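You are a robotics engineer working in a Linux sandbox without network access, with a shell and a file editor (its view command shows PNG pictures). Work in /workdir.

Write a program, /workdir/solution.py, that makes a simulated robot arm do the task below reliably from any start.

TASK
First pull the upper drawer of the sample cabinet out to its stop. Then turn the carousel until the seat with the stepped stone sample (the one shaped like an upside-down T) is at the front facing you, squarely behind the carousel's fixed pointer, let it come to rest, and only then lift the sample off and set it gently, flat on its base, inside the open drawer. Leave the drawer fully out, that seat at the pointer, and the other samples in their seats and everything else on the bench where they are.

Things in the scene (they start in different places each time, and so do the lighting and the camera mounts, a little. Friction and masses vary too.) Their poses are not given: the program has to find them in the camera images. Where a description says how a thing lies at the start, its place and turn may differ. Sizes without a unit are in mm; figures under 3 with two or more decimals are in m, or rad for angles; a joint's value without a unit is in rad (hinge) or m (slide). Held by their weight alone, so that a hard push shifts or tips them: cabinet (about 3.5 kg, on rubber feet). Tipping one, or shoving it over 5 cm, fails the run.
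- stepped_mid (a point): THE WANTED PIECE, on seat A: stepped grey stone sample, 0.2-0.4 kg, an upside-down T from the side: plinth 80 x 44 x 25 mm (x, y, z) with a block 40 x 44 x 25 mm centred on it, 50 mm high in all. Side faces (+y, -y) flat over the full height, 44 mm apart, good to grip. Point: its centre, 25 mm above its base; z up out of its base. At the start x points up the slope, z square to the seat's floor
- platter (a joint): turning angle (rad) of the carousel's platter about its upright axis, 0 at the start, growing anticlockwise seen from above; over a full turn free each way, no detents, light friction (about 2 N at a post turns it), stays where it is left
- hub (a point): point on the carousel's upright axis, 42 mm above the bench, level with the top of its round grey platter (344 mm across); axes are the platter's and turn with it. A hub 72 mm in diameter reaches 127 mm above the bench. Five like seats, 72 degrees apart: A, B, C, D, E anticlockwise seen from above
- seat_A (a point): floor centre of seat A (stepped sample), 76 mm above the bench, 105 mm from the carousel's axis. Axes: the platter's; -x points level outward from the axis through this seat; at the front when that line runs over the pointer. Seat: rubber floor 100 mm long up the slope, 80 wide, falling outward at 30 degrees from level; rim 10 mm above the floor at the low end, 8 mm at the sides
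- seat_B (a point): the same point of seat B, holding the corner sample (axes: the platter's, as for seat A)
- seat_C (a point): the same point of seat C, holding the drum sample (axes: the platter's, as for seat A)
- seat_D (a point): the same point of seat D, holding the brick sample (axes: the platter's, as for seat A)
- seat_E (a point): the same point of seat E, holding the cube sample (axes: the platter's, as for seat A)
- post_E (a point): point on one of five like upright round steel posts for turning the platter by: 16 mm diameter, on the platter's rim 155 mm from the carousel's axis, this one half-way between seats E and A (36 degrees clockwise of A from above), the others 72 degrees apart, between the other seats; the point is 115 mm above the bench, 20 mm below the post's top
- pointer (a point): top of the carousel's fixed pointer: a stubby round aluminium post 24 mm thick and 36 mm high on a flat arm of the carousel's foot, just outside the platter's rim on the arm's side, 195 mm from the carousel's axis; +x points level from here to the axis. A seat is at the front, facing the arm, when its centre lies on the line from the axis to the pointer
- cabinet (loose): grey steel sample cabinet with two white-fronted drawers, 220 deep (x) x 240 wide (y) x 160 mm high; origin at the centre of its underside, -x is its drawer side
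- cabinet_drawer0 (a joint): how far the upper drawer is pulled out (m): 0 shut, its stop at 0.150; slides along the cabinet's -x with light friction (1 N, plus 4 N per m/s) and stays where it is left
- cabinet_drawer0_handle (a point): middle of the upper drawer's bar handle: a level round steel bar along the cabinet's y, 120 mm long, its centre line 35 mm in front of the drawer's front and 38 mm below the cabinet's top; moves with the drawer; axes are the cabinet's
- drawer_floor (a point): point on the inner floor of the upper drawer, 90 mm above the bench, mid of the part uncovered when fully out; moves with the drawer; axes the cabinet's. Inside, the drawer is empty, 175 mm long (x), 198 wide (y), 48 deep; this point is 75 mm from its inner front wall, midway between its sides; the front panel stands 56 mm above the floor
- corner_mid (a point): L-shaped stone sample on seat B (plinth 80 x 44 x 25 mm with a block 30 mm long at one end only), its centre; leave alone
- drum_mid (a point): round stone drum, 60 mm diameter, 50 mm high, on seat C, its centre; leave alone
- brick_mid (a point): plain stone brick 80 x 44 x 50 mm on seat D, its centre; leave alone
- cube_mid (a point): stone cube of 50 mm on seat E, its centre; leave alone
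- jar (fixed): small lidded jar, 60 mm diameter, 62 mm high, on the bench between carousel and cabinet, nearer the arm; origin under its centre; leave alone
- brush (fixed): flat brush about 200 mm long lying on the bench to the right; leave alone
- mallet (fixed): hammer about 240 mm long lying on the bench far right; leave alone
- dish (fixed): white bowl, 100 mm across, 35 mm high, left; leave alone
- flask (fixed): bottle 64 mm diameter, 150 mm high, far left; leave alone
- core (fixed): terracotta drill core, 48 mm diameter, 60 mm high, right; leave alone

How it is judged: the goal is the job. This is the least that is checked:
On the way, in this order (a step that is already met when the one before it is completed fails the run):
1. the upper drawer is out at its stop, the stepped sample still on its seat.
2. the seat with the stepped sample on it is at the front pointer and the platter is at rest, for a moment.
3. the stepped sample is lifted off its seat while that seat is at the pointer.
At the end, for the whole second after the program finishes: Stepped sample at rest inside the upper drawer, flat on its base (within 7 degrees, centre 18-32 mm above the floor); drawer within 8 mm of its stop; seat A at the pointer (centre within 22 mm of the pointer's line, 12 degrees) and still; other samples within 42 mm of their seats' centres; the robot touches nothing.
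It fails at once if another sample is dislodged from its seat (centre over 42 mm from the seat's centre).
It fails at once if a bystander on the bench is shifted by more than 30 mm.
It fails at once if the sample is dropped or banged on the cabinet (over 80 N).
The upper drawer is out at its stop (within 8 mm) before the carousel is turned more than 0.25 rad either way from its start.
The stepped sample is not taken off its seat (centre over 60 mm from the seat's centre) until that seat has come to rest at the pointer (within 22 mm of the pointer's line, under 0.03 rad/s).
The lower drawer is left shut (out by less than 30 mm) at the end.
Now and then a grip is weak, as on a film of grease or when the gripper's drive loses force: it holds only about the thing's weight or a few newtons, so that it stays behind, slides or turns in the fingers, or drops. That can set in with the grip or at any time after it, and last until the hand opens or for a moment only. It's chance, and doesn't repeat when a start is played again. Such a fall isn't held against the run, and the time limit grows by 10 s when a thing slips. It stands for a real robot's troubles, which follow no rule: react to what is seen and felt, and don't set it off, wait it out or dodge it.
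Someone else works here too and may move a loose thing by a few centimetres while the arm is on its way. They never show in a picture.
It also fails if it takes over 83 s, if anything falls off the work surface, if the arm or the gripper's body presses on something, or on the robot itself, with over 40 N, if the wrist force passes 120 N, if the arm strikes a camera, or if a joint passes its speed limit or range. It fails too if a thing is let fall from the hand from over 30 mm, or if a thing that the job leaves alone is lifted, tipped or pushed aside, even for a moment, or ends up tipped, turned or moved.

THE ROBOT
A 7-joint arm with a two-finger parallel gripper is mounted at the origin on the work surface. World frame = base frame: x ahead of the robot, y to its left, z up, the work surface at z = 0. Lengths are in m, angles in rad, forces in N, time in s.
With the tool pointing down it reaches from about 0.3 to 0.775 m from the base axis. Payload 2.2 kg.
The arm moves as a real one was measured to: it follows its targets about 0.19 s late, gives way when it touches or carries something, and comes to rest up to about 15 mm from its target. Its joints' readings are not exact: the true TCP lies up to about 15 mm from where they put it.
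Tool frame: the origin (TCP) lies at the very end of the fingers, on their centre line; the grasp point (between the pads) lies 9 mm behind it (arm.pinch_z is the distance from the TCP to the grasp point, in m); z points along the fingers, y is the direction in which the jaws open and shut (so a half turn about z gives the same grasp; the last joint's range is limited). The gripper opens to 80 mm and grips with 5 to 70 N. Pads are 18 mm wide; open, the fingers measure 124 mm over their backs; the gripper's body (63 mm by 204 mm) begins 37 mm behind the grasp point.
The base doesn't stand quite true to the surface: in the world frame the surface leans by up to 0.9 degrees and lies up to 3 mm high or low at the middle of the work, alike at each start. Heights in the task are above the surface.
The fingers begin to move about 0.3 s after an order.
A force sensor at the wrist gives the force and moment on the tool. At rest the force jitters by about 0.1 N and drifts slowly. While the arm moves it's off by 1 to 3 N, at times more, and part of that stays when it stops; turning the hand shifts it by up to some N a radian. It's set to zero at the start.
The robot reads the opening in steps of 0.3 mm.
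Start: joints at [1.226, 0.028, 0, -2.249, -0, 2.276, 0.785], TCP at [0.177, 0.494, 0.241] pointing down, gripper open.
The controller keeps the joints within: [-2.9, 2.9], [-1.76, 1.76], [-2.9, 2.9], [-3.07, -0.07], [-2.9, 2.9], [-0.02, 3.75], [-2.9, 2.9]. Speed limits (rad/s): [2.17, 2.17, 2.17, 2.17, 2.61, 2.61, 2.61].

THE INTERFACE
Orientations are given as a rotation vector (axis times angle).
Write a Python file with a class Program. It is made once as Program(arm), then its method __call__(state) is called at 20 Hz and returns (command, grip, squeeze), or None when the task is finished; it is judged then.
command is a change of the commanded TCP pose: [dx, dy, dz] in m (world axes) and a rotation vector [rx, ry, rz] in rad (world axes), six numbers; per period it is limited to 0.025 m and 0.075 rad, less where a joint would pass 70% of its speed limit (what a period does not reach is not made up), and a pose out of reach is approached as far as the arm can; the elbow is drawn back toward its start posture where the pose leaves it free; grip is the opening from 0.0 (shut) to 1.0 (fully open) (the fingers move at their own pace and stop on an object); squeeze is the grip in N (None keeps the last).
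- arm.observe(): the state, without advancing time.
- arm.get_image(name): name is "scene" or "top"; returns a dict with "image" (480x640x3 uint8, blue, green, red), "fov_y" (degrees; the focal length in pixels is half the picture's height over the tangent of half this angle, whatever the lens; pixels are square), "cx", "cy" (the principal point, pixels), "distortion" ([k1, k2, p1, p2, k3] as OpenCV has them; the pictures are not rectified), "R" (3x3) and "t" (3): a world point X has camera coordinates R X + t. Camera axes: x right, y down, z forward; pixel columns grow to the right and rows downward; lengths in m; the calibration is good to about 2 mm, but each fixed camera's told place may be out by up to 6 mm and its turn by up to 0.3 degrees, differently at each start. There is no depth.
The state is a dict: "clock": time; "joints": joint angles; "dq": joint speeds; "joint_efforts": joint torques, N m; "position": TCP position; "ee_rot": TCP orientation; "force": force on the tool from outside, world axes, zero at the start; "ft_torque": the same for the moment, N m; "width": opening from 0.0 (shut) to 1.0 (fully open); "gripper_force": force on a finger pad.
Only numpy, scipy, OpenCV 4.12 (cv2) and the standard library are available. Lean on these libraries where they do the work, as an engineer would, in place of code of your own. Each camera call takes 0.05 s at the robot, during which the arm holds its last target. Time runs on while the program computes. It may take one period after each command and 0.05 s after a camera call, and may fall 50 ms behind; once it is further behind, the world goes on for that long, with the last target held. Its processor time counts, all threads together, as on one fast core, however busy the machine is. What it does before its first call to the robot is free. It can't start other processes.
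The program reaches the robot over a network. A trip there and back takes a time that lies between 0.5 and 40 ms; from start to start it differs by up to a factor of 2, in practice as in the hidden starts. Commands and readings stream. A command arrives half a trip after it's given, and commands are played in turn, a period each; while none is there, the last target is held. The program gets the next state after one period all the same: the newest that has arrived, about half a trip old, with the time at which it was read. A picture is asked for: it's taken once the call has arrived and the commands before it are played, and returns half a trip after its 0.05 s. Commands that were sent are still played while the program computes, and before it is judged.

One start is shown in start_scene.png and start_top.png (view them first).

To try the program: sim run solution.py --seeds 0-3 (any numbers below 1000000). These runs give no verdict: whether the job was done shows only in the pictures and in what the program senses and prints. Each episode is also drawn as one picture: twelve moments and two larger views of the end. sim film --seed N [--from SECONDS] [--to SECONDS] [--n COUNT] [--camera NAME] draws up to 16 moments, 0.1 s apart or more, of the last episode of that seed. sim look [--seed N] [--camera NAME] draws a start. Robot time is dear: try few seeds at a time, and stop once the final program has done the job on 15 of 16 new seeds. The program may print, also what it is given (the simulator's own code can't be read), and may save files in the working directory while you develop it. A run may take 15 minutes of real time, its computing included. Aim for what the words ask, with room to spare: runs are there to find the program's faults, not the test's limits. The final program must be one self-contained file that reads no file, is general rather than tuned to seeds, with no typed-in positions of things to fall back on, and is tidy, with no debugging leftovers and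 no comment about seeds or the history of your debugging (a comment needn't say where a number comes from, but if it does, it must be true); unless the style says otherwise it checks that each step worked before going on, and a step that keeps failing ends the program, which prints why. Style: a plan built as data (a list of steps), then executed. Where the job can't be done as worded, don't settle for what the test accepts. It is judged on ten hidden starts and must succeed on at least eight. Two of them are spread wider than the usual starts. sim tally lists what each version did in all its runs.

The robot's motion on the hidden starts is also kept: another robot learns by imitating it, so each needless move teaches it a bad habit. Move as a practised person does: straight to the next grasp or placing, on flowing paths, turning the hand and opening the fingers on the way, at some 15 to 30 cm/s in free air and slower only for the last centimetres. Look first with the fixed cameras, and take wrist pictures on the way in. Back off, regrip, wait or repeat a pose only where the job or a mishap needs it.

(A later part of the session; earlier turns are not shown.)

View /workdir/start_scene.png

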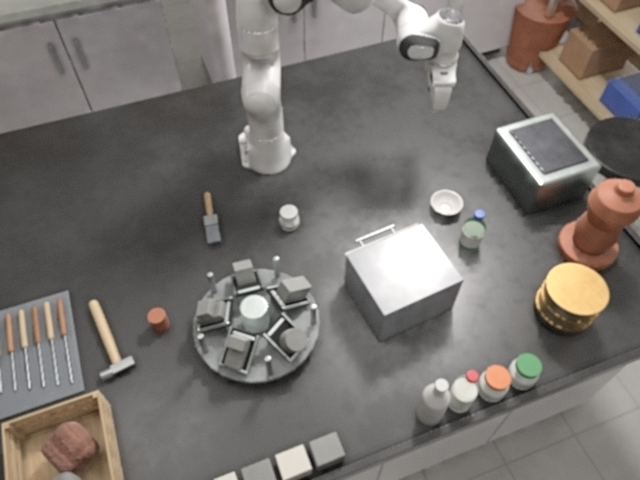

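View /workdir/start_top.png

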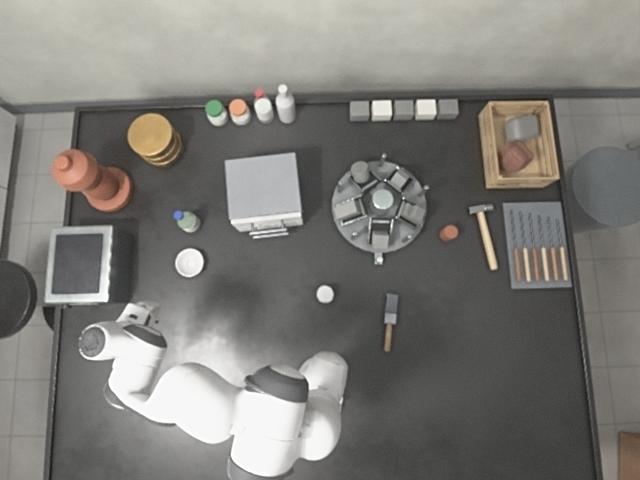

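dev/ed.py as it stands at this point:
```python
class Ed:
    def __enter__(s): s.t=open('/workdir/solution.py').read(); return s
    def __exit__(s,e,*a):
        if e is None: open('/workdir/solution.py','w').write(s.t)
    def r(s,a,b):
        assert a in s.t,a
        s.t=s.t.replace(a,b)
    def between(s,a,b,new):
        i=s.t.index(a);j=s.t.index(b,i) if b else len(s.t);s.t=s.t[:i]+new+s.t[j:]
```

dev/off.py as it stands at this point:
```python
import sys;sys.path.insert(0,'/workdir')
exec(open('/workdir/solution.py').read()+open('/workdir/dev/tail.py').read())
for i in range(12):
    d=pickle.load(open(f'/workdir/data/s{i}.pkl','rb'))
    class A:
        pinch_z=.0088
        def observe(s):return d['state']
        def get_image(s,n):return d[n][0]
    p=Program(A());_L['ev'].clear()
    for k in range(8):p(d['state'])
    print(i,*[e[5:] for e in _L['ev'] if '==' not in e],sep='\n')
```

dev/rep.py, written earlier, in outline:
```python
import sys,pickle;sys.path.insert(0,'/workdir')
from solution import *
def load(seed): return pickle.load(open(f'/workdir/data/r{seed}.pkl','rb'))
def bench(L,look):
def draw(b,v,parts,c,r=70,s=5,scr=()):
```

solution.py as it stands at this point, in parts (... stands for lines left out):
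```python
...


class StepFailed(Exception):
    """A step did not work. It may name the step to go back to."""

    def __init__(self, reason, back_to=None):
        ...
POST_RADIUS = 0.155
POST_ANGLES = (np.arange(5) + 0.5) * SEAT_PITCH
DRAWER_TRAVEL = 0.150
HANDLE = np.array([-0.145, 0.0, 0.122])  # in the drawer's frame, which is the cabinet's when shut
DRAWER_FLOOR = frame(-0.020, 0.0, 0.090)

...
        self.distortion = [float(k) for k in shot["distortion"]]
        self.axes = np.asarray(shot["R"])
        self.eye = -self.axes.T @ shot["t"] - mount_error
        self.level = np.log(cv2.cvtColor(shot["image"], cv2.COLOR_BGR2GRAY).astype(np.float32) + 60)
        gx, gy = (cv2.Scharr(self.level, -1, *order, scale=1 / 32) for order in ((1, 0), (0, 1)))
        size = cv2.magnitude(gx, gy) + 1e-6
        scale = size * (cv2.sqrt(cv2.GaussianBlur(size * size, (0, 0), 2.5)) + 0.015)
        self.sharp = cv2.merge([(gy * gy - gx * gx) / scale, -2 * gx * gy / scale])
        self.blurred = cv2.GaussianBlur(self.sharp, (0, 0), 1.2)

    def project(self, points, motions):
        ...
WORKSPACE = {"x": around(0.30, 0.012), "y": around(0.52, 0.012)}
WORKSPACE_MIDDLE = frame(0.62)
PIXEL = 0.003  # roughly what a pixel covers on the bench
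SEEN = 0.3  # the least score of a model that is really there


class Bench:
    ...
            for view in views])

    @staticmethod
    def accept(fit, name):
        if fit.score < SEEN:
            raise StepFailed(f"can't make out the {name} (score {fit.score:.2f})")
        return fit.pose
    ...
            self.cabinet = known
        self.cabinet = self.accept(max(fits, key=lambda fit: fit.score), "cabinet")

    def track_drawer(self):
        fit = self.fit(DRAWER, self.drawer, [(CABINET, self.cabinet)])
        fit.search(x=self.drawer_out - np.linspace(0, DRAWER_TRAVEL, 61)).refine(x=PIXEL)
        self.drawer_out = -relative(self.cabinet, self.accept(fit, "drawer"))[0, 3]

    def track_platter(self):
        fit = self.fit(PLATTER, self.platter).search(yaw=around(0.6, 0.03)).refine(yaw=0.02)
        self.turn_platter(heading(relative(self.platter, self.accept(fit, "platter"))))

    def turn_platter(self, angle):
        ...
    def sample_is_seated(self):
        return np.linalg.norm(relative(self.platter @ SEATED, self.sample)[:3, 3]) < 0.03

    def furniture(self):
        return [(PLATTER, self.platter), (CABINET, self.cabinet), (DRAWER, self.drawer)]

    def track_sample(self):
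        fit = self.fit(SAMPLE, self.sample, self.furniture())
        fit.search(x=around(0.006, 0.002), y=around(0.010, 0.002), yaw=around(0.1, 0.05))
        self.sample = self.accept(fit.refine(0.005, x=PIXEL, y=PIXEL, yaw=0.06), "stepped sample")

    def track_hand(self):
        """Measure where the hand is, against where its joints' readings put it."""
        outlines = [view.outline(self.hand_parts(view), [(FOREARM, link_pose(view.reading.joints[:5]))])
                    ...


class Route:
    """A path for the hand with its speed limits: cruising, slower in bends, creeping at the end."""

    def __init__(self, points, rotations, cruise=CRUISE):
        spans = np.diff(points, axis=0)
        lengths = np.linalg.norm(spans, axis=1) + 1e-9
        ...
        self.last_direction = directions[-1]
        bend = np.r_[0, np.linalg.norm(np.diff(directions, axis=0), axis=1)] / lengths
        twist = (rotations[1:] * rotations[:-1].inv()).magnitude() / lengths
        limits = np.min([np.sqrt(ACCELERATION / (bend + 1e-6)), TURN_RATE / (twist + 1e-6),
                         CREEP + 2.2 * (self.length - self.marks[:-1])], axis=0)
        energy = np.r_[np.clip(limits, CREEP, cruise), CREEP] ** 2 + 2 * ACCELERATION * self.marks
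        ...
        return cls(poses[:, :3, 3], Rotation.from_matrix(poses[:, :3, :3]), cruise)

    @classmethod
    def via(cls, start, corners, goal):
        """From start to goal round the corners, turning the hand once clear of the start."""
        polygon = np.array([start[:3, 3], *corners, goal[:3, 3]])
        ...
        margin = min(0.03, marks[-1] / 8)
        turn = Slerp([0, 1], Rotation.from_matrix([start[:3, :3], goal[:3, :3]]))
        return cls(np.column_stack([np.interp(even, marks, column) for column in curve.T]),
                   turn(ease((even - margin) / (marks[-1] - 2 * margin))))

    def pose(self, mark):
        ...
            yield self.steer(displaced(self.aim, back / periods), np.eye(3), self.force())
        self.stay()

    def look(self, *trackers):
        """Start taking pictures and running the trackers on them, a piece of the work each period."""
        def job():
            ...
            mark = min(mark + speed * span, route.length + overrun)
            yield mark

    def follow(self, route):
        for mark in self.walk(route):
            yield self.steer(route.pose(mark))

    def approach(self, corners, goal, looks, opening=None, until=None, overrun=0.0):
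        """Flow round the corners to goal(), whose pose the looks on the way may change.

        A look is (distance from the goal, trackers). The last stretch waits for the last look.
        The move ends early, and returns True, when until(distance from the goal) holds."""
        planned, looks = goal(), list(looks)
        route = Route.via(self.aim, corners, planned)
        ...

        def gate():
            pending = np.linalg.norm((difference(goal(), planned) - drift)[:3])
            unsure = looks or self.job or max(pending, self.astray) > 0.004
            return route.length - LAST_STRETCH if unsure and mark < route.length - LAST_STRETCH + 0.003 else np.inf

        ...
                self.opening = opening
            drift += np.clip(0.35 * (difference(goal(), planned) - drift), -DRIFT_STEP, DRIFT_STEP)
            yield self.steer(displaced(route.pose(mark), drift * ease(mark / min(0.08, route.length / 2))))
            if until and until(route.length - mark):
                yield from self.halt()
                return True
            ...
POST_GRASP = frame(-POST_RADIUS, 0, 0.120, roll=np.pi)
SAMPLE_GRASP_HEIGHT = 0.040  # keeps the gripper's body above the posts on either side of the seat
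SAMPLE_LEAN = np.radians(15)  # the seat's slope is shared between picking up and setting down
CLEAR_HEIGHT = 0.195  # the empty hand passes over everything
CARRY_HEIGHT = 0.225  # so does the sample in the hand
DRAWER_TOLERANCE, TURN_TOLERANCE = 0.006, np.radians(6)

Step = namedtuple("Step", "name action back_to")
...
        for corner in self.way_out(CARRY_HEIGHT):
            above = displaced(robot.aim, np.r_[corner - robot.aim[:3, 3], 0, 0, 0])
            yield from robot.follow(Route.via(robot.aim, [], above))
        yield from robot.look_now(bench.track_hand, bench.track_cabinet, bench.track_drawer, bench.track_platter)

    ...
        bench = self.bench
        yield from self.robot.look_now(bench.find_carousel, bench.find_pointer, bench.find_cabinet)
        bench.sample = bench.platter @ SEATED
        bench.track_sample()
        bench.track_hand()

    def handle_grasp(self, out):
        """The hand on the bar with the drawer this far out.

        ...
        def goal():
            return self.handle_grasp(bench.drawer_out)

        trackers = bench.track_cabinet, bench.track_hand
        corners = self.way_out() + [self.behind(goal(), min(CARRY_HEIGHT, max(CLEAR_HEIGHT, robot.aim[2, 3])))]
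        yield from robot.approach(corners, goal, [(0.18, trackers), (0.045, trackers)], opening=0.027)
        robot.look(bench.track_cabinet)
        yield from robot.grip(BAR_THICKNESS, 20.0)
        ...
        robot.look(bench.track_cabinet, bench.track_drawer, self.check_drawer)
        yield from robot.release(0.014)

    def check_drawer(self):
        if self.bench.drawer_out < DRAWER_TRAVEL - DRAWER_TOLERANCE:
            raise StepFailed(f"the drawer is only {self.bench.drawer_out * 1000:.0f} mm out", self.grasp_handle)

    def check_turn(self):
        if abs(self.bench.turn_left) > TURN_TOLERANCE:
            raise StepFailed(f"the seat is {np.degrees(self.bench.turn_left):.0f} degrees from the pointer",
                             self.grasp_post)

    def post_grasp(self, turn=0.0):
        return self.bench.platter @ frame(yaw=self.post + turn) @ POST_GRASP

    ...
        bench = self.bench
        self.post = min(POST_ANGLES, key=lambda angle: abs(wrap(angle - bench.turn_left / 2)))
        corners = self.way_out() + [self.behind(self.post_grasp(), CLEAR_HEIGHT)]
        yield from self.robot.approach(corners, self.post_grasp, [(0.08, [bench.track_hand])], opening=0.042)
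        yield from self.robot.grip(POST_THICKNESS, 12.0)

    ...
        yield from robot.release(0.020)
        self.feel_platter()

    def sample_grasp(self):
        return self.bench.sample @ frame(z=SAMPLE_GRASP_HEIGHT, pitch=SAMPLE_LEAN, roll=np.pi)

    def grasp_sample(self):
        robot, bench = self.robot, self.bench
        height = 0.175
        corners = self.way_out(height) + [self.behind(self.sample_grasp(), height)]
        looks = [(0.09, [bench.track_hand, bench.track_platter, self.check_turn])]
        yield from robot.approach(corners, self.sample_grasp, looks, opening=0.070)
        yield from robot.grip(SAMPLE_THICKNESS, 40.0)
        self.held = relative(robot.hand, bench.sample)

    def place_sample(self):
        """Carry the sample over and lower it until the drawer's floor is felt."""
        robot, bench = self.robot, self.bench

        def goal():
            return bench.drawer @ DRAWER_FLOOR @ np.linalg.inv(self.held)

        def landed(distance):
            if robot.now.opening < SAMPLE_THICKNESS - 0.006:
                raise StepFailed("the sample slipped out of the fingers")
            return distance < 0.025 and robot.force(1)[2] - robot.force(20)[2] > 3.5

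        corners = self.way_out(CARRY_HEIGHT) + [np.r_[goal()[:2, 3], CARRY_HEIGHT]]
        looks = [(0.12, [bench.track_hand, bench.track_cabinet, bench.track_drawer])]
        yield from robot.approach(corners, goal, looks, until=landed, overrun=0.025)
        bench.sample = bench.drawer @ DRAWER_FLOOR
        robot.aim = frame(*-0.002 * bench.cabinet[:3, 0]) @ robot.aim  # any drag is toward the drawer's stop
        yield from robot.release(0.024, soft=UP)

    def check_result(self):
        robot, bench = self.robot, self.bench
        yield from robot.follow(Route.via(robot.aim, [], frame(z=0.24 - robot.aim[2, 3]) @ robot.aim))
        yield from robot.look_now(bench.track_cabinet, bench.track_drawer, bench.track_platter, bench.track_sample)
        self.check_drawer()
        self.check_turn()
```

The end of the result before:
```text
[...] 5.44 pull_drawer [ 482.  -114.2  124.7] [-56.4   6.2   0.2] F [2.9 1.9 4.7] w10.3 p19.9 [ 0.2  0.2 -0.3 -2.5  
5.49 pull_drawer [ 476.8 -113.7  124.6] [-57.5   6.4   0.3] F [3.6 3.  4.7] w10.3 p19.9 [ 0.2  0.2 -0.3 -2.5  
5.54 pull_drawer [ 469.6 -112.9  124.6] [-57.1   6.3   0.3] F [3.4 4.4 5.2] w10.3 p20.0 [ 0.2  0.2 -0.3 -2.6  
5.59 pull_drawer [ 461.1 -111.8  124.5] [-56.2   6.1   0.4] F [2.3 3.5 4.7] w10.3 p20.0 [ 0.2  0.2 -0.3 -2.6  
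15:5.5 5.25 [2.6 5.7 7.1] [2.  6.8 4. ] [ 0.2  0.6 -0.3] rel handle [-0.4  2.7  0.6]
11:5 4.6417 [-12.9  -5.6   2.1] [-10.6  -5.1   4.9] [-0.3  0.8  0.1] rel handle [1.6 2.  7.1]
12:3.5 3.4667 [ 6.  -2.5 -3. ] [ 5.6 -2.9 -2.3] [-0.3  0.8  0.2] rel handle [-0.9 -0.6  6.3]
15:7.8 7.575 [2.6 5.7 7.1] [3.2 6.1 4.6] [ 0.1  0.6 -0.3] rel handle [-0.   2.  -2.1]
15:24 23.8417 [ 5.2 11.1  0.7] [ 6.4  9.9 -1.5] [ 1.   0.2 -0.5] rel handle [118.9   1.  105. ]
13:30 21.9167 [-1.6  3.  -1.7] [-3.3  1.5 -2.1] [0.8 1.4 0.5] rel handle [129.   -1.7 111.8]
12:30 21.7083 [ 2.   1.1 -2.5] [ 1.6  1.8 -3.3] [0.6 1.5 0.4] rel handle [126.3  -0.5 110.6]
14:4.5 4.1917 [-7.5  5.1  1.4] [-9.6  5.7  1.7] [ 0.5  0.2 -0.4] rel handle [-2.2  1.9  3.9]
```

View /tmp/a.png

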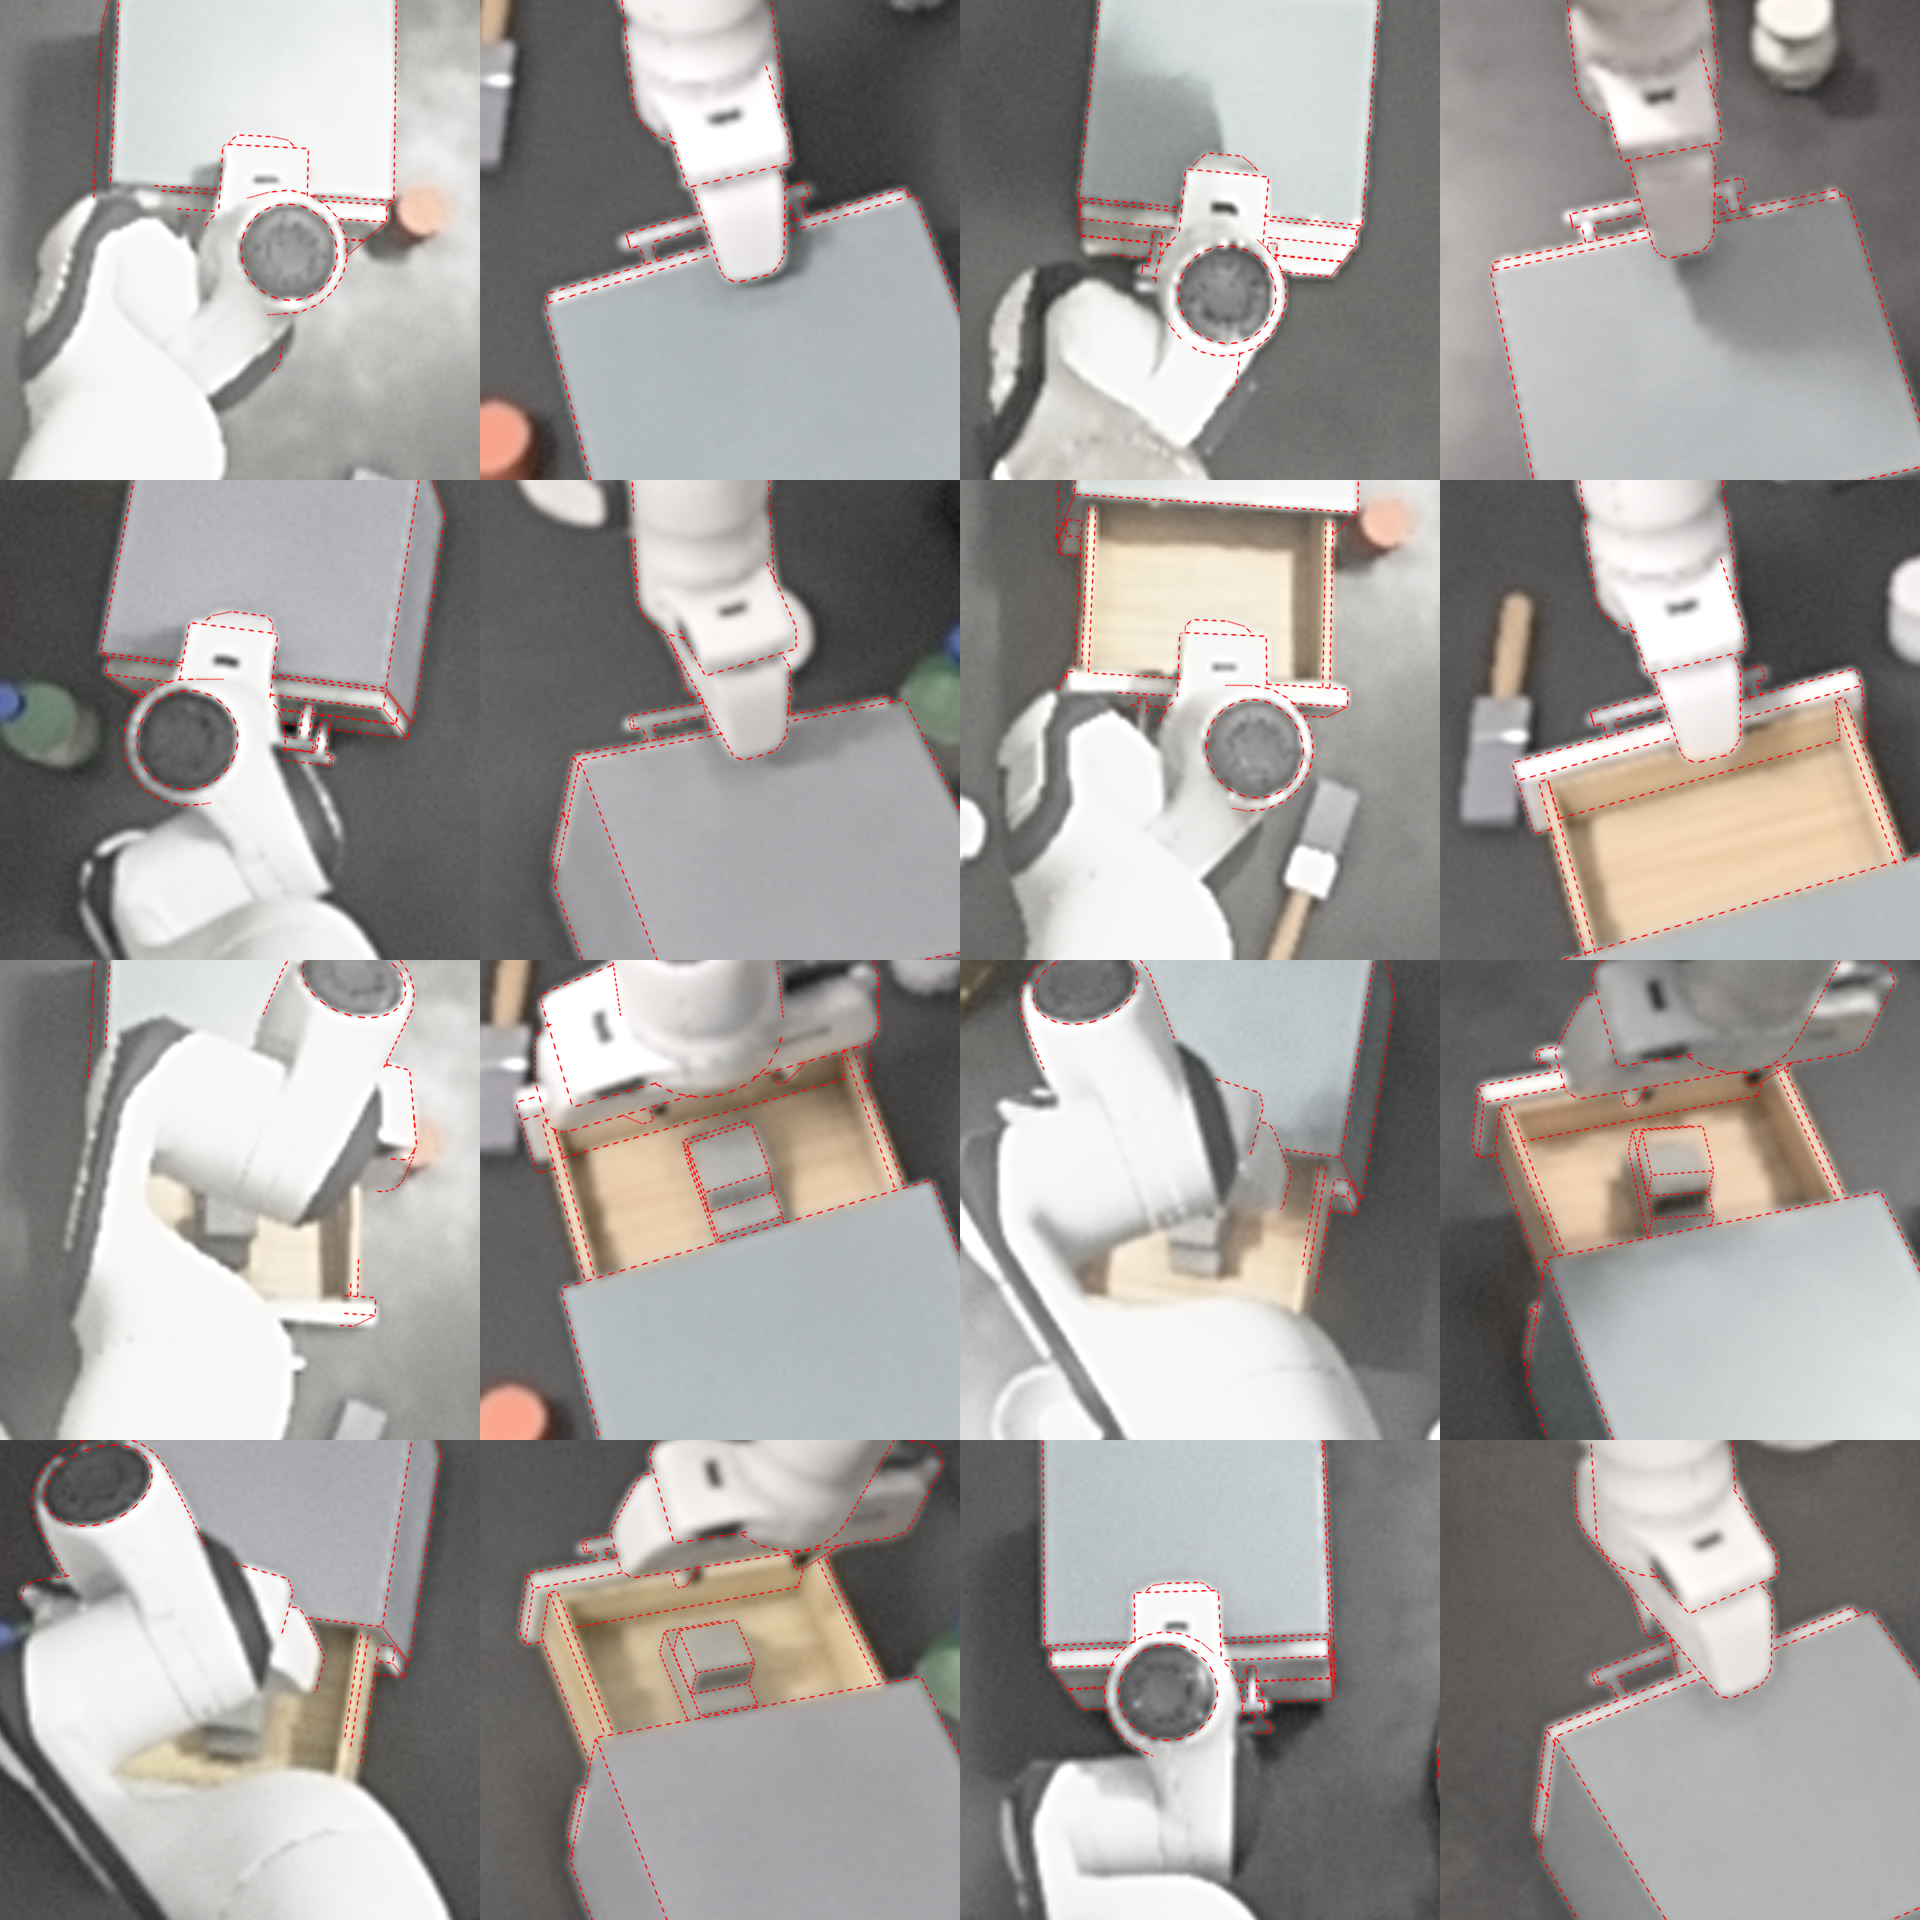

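```bash
cd /workdir; export OMP_NUM_THREADS=1 OPENBLAS_NUM_THREADS=1; PYTHONPATH=dev python3 - <<'E'
from ed import Ed
with Ed() as e:
    e.between('    """A step did not work.','\n\n# -----','    """A step did not work; the message says why."""\n')
    e.between("        self.level = np.log","        self.blurred =",'''        levels = cv2.log(shot["image"].astype(np.float32) + 60)
        levels = cv2.transform(levels, np.array([[0.11, 0.59, 0.30], [-1.0, 0.0, 1.0]]))  # brightness, warmth
        gx, gy = (cv2.Scharr(levels, -1, *order, scale=1 / 32) for order in ((1, 0), (0, 1)))
        xx, yy, xy = (cv2.add(*cv2.split(square)) for square in (gx * gx, gy * gy, gx * gy))
        scale = np.sqrt(xx + yy + 1e-12) * (np.sqrt(cv2.GaussianBlur(xx + yy, (0, 0), 2.5)) + 0.015)
        self.sharp = cv2.merge([(yy - xx) / scale, -2 * xy / scale])
''')
    e.between("    def track_drawer","    def track_platter",'''    def track_drawer(self):
        kept = self.fit(DRAWER, self.drawer, [(CABINET, self.cabinet)])
        found = Fit(kept.start, kept.views, kept.outlines)
        found.search(x=self.drawer_out - np.linspace(0, DRAWER_TRAVEL, 61)).refine(x=PIXEL)
        fit = found if found.score > kept.refine(x=PIXEL).score + 0.02 else kept
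        self.drawer_out = -relative(self.cabinet, self.accept(fit, "drawer"))[0, 3]

''')
    e.between("    def track_sample","    def track_hand",'''    def sample_fit(self, pose, reach):
        """Fit the sample within reach of a pose, sliding it on the surface that it stands on."""
        fit = self.fit(SAMPLE, pose, self.furniture())
        fit.search(x=around(reach, 0.002), y=around(reach, 0.002), yaw=around(12 * reach, 0.06))
        return self.fit(SAMPLE, fit.pose, self.furniture()).refine(0.005, x=PIXEL, y=PIXEL, yaw=0.06)

    def track_sample(self):
        self.sample = self.accept(self.sample_fit(self.sample, 0.010), "stepped sample")

    def find_sample(self, place):
        """Search for the sample standing on its base in the drawer, or on the bench about a place."""
        floor = self.drawer @ DRAWER_FLOOR
        areas = [(floor @ frame(y=y), 0.045) for y in both(0.04)]
        areas += [(frame(place[0] + x, place[1] + y), 0.05) for x, y in product(around(0.1, 0.1), repeat=2)]
        fits = []
        for middle, reach in areas:
            grid = around(1.4 * reach, 0.004)
            rough = [self.fit(SAMPLE, middle @ frame(yaw=yaw)).search(x=grid, y=grid)
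                     for yaw in np.linspace(0, np.pi, 14, endpoint=False)]
            fits += [self.sample_fit(fit.pose, 0.006) for fit in sorted(rough, key=lambda fit: -fit.score)[:3]]
        fits = [fit for fit in fits if np.linalg.norm(difference(fit.pose, self.platter)[:2]) > 0.185]
        fits.append(self.sample_fit(self.platter @ SEATED, 0.020))
        best = max(fits, key=lambda fit: fit.score)
        self.sample = self.accept(best, "sample standing on its base", CLEARLY_SEEN)

''')
    e.r("def accept(fit, name):\n        if fit.score < SEEN:","def accept(fit, name, least=SEEN):\n        if fit.score < least:")
    e.r("SEEN = 0.3  # the least score of a model that is really there\n","SEEN = 0.3  # the least score of a thing that is where it's expected\nCLEARLY_SEEN = 0.45  # and of one that had to be searched for\n")
    e.r("    def furniture(self):",'''    def sample_is_stowed(self):
        place = relative(self.drawer @ DRAWER_FLOOR, self.sample)[:3, 3]
        return np.all(np.abs(place) < [0.08, 0.09, 0.01])

    def drawer_is_out(self):
        return self.drawer_out > DRAWER_TRAVEL - 0.005

    def seat_is_in_front(self):
        return abs(self.turn_left) < np.radians(5)

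    def furniture(self):''')
    # motion
    e.r("def __init__(self, points, rotations, cruise=CRUISE):","def __init__(self, points, rotations, cruise=CRUISE, gently=True):")
    e.r('cruising, slower in bends, creeping at the end."""','slower in bends and, if gently, toward the end."""')
    e.between("        limits = np.min([np.sqrt(ACC","        energy =",'''        limits = np.minimum(np.sqrt(ACCELERATION / (bend + 1e-6)), TURN_RATE / (twist + 1e-6))
        if gently:
            limits = np.minimum(limits, CREEP + 2.5 * (self.length - self.marks[:-1]))
''')
    e.r("def via(cls, start, corners, goal):","def via(cls, start, corners, goal, gently=True):")
    e.r("(marks[-1] - 2 * margin))))","(marks[-1] - 2 * margin))), gently=gently)")
    e.r("""    def follow(self, route):
        for mark""","""    def move(self, corners, goal):
        route = Route.via(self.aim, corners, goal, gently=False)
        for mark""")
    e.r("def approach(self, corners, goal, looks, opening","def approach(self, corners, goal, looks, leeway, opening")
    e.r("""The last stretch waits for the last look.
""","""The last stretch waits for the last look, and
        for the hand to be on its path to within the leeway.
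""")
    e.r("max(pending, self.astray) > 0.004","max(pending, self.astray) > leeway")
    e.between("DRAWER_TOLERANCE, TURN","    def handle_grasp",'''VIEW_HEIGHT = 0.300  # the hand is out of the cameras' way
ATTEMPTS = 4

Step = namedtuple("Step", "name action is_done")


class Program:
    def __init__(self, arm):
        self.bench = bench = Bench()
        self.robot = Robot(arm, bench)
        self.surveyed = False
        self.post = None  # the angle on the platter of the post that it's turned by
        self.held = None  # the sample's pose in the hand, while it's held
        self.lost_at = None  # where the sample was last, while it's lost
        self.plan = [
            Step("survey the bench", self.survey, lambda: self.surveyed),
            Step("find the lost sample", self.find_lost_sample, lambda: self.lost_at is None),
            Step("grasp the handle", self.grasp_handle, bench.drawer_is_out),
            Step("pull the drawer out", self.pull_drawer, bench.drawer_is_out),
            Step("grasp a post", self.grasp_post, bench.seat_is_in_front),
            Step("turn the seat to the pointer", self.turn_carousel, bench.seat_is_in_front),
            Step("grasp the sample", self.grasp_sample, bench.sample_is_stowed),
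            Step("set the sample in the drawer", self.place_sample, bench.sample_is_stowed),
            Step("confirm the result", self.confirm_result, lambda: False),
        ]
        self.commands = self.execute()

    def __call__(self, state):
        self.robot.read(state)
        return next(self.commands, None)

    def execute(self):
        """Run the plan. After a failure stand back, look again, and take up whatever isn't done."""
        failures = [0] * len(self.plan)
        index, upset = 0, False
        while index < len(self.plan):
            step = self.plan[index]
            try:
                if upset and self.surveyed:
                    yield from self.stand_back()
                if not step.is_done():
                    yield from step.action()
                index, upset = index + 1, False
            except StepFailed as reason:
                failures[index] += 1
                print(f"{self.robot.now.clock:.1f} s: could not {step.name}: {reason}")
                if failures[index] == ATTEMPTS:
                    print(f"Giving up: {ATTEMPTS} attempts to {step.name} failed.")
                    return
                index, upset = 0 if self.held is None else index, True
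        print("Done: the sample is in the open drawer and its seat is at the pointer.")

    @staticmethod
    def behind(hand, height):
        """The point at a height on the hand's centre line."""
        return hand[:3, 3] + hand[:3, 2] * (height - hand[2, 3]) / hand[2, 2]

    def way_out(self, height=CLEAR_HEIGHT):
        """The corner, if one is needed, that takes the fingers straight back up to a height."""
        return [self.behind(self.robot.aim, height)] if self.robot.aim[2, 3] < height - 0.015 else []

    def stand_back(self):
        """Let go of anything but a carried sample, rise clear, and see how things stand."""
        robot, bench = self.robot, self.bench
        robot.job = None
        if robot.opening == 0.0 and self.held is None:
            yield from robot.release(0.014)
        for corner in self.way_out(CLEAR_HEIGHT if self.held is None else CARRY_HEIGHT):
            yield from robot.move([], frame(*corner - robot.aim[:3, 3]) @ robot.aim)
        yield from robot.look_now(bench.track_hand, bench.track_cabinet, bench.track_drawer, bench.track_platter)

    def survey(self):
        bench = self.bench
        yield from self.robot.look_now(bench.find_carousel, bench.find_pointer, bench.find_cabinet)
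        bench.sample = bench.platter @ SEATED
        bench.track_sample()
        bench.track_hand()
        self.surveyed = True

    def find_lost_sample(self):
        """Unless it has plainly stayed in its seat, swing the arm out of the way and search for it."""
        robot, bench = self.robot, self.bench
        seated = bench.sample_fit(bench.platter @ SEATED, 0.020)
        if seated.score > CLEARLY_SEEN:
            bench.sample = seated.pose
        else:
            lost, here = (np.arctan2(point[1], point[0]) for point in (self.lost_at, robot.aim[:3, 3]))
            swing = lost - np.copysign(0.7, lost) - here
            if abs(swing) > 0.05:
                yield from robot.move([], frame(z=VIEW_HEIGHT - robot.aim[2, 3], yaw=swing) @ robot.aim)
            yield from robot.pause(0.3)
            yield from robot.look_now(lambda: bench.find_sample(self.lost_at))
        self.lost_at = None

''')
    e.r("[(0.18, trackers), (0.045, trackers)], opening=0.027)","looks, leeway=0.004, opening=0.027)")
    e.r("        trackers = bench.track_cabinet, bench.track_hand\n","        looks = [(distance, [bench.track_cabinet, bench.track_hand]) for distance in (0.20, 0.05)]\n")
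    e.r("[(0.08, [bench.track_hand])], opening=0.042)","looks, leeway=0.005, opening=0.042)")
    e.r("        yield from self.robot.approach(corners, self.post_grasp","        looks = [(0.10, [bench.track_hand])]\n        yield from self.robot.approach(corners, self.post_grasp")
    e.between("    def check_drawer","    def post_grasp",'''    def check_drawer(self):
        if not self.bench.drawer_is_out():
            raise StepFailed(f"the drawer is only {self.bench.drawer_out * 1000:.0f} mm out")

    def check_turn(self):
        if not self.bench.seat_is_in_front():
            raise StepFailed(f"the seat is {np.degrees(self.bench.turn_left):.0f} degrees from the pointer")

''')
    e.between("    def sample_grasp",None,'''    def sample_grasp(self):
        """The hand on the sample's flat sides, whichever way round suits the wrist."""
        sample = self.bench.sample
        if sample[:2, 0] @ sample[:2, 3] < 0:
            sample = sample @ frame(yaw=np.pi)
        lean = SAMPLE_LEAN if self.bench.sample_is_seated() else 0.0
        return sample @ frame(z=SAMPLE_GRASP_HEIGHT, pitch=lean, roll=np.pi)

    def grasp_sample(self):
        robot, bench = self.robot, self.bench
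        hop = np.linalg.norm(difference(self.sample_grasp(), robot.aim)[:2]) < 0.12
        height = HOP_HEIGHT if hop else CLEAR_HEIGHT
        corners = self.way_out(height) + [self.behind(self.sample_grasp(), height)]
        looks = [(0.08, [bench.track_hand, bench.track_platter, self.check_turn])]
        yield from robot.approach(corners, self.sample_grasp, looks, leeway=0.007, opening=0.072)
        yield from robot.grip(SAMPLE_THICKNESS, 40.0)
        held = relative(robot.hand, bench.sample)
        self.held = held if held[0, 0] > 0 else held @ frame(yaw=np.pi)

    def place_sample(self):
        """Carry the sample over and lower it until the drawer's floor is felt."""
        robot, bench = self.robot, self.bench

        def goal():
            return bench.drawer @ DRAWER_FLOOR @ np.linalg.inv(self.held)

        def height():
            return difference(robot.hand, goal())[2]

        def landed():
            if robot.now.opening < SAMPLE_THICKNESS - 0.006:
                self.held, self.lost_at = None, robot.hand[:3, 3]
                raise StepFailed("the sample slipped out of the fingers")
            over_floor = np.linalg.norm(difference(robot.hand, goal())[:3]) < 0.04
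            return over_floor and robot.force(1)[2] - robot.force(20)[2] > 3.5

        corners = self.way_out(CARRY_HEIGHT) + [np.r_[goal()[:2, 3], CARRY_HEIGHT]]
        looks = [(0.14, [bench.track_hand, bench.track_cabinet])]
        down = yield from robot.approach(corners, goal, looks, leeway=0.012, until=landed, overrun=0.02)
        if down and height() > 0.007:
            # It has turned in the fingers and stands on an edge: a light grip lets it tip flat.
            robot.squeeze = 5.0
            yield from robot.pause(0.35)
            down = yield from robot.approach([], goal, [], leeway=0.012, until=landed, overrun=0.02)
        if not down:
            raise StepFailed("the drawer's floor was not felt")
        bench.sample, self.held = bench.drawer @ DRAWER_FLOOR, None
        robot.aim = frame(*-0.002 * bench.cabinet[:3, 0]) @ robot.aim  # any drag is toward the drawer's stop
        yield from robot.release(0.024, soft=UP)

    def confirm_result(self):
        robot, bench = self.robot, self.bench
        if robot.aim[2, 3] < VIEW_HEIGHT - 0.01:
            yield from robot.move(self.way_out(HOP_HEIGHT), frame(z=VIEW_HEIGHT - robot.aim[2, 3]) @ robot.aim)
        yield from robot.look_now(bench.track_cabinet, bench.track_drawer, bench.track_platter)
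        self.lost_at = bench.sample[:3, 3]
        bench.track_sample()
        self.lost_at = None
        self.check_drawer()
        self.check_turn()
''')
    e.r("until(route.length - mark)","until()")
    e.r("when until(distance from the goal) holds","when until() holds")
    e.r("CLEAR_HEIGHT = 0.195","HOP_HEIGHT = 0.175  # the empty hand passes over the carousel\nCLEAR_HEIGHT = 0.195")
    e.r("    def look(self, *trackers):","""    def pause(self, duration):
        for _ in range(round(duration / PERIOD)):
            yield self.steer()

    def look(self, *trackers):""")
    e.r("HANDLE = np.array([-0.145","HANDLE = np.array([-0.146")
E
python3 dev/off.py | grep -o "\[('.*\|^[0-9]*$" | tr '\n' ' ' | sed 's/ \([0-9]* \[(.carou\)/\n\1/g'; echo
cat > dev/fp.py <<'E'
from rep import *
import time
for s in (3,8,9,10,11,12,13,14,15):
    L=load(s);fin=[l for l in L['looks'] if l[0]=='track_sample'][1];pre=[l for l in L['looks'] if l[0]=='track_platter' and abs(wrap(l[3]['front']-heading(l[3]['platter'])))<.1][0]
    t=time.time();a,b=bench(L,pre),bench(L,fin);t=time.time()-t
    f=lambda b:(round(b.sample_fit(b.platter@SEATED,.02).score,2).item(),round(b.sample_fit(b.drawer@DRAWER_FLOOR,.01).score,2).item())
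    b.drawer_out=.15;b.track_drawer()
    print(s,'pre(seat,drawer)',f(a),'final',f(b),round(b.drawer_out*1e3,1),round(t/4,3),end=' ')
    b.cabinet=b.cabinet@frame(-.15,0,0);t=time.time()
    try:b.find_sample([.42,0]);print('found',b.sample[:3,3]*1e3,b.sample_fit(b.sample,.002).score)
    except StepFailed as e:print(e,time.time()-t)
E
python3 dev/fp.py
```

```text
0 [('carousel', 0.68)] 215ms [('pointer', 0.66)] 63ms [('cabinet', 0.93)] 25ms [('cabinet', 0.93)] 226ms [('stepped sample', 0.45)] 23ms
1 [('carousel', 0.77)] 208ms [('pointer', 0.88)] 67ms [('cabinet', 0.87)] 27ms [('cabinet', 0.87)] 257ms [('stepped sample', 0.45)] 25ms
2 [('carousel', 0.7)] 207ms [('pointer', 0.56)] 63ms [('cabinet', 0.95)] 23ms [('cabinet', 0.95)] 224ms [('stepped sample', 0.57)] 21ms
3 [('carousel', 0.75)] 225ms [('pointer', 0.78)] 57ms [('cabinet', 0.9)] 31ms [('cabinet', 0.9)] 233ms [('stepped sample', 0.63)] 19ms
4 [('carousel', 0.73)] 227ms [('pointer', 0.84)] 63ms [('cabinet', 0.79)] 21ms [('cabinet', 0.79)] 223ms [('stepped sample', 0.55)] 23ms
5 [('carousel', 0.77)] 208ms [('pointer', 0.93)] 53ms [('cabinet', 0.82)] 18ms [('cabinet', 0.82)] 213ms [('stepped sample', 0.53)] 21ms
6 [('carousel', 0.74)] 227ms [('pointer', 0.83)] 62ms [('cabinet', 0.9)] 22ms [('cabinet', 0.9)] 252ms [('stepped sample', 0.57)] 19ms
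7 [('carousel', 0.75)] 217ms [('pointer', 0.84)] 61ms [('cabinet', 0.9)] 23ms [('cabinet', 0.9)] 231ms [('stepped sample', 0.59)] 22ms
8 [('carousel', 0.74)] 227ms [('pointer', 0.86)] 64ms [('cabinet', 0.93)] 24ms [('cabinet', 0.93)] 217ms [('stepped sample', 0.56)] 23ms
9 [('carousel', 0.78)] 215ms [('pointer', 0.77)] 61ms [('cabinet', 0.86)] 20ms [('cabinet', 0.86)] 229ms [('stepped sample', 0.51)] 22ms
10 [('carousel', 0.6)] 227ms [('pointer', 0.7)] 72ms [('cabinet', 0.96)] 32ms [('cabinet', 0.96)] 264ms [('stepped sample', 0.43)] 26ms
11 [('carousel', 0.74)] 214ms [('pointer', 0.89)] 60ms [('cabinet', 0.9)] 34ms [('cabinet', 0.9)] 256ms [('stepped sample', 0.66)] 23ms 
3 pre(seat,drawer) (0.85, 0.06) final (0.19, 0.6) 150.0 0.015 found [395.  154.9  91.9] 0.9201317828744883
8 pre(seat,drawer) (0.61, -0.01) final (0.37, 0.72) 147.2 0.014 found [328.  77.   0.] 0.597028722242283
9 pre(seat,drawer) (0.62, 0.04) final (0.26, 0.62) 150.7 0.011 found [303.6 167.9  92.9] 0.5701834599661222
10 pre(seat,drawer) (0.3, 0.09) final (0.26, 0.69) 148.3 0.009 found [ 394.6 -319.8   90. ] 0.4137231335027538
11 pre(seat,drawer) (0.38, 0.01) final (0.33, 0.67) 150.0 0.011 found [ 376.8 -192.7   92.4] 0.6427082975658066
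12 pre(seat,drawer) (0.68, 0.22) final (0.27, 0.53) 148.3 0.01 found [393.3 266.9  91.1] 0.846833280303624
13 pre(seat,drawer) (0.48, 0.04) final (0.27, 0.42) 150.0 0.014 found [467.6 214.6  90. ] 0.839757222890373
14 pre(seat,drawer) (0.65, 0.05) final (0.25, 0.62) 150.5 0.01 found [435.8 215.8  92.7] 0.8028741271051222
15 pre(seat,drawer) (0.49, 0.07) final (0.26, 0.69) 148.5 0.018 found [ 381.8 -103.5   94.9] 0.6874266802639776
```

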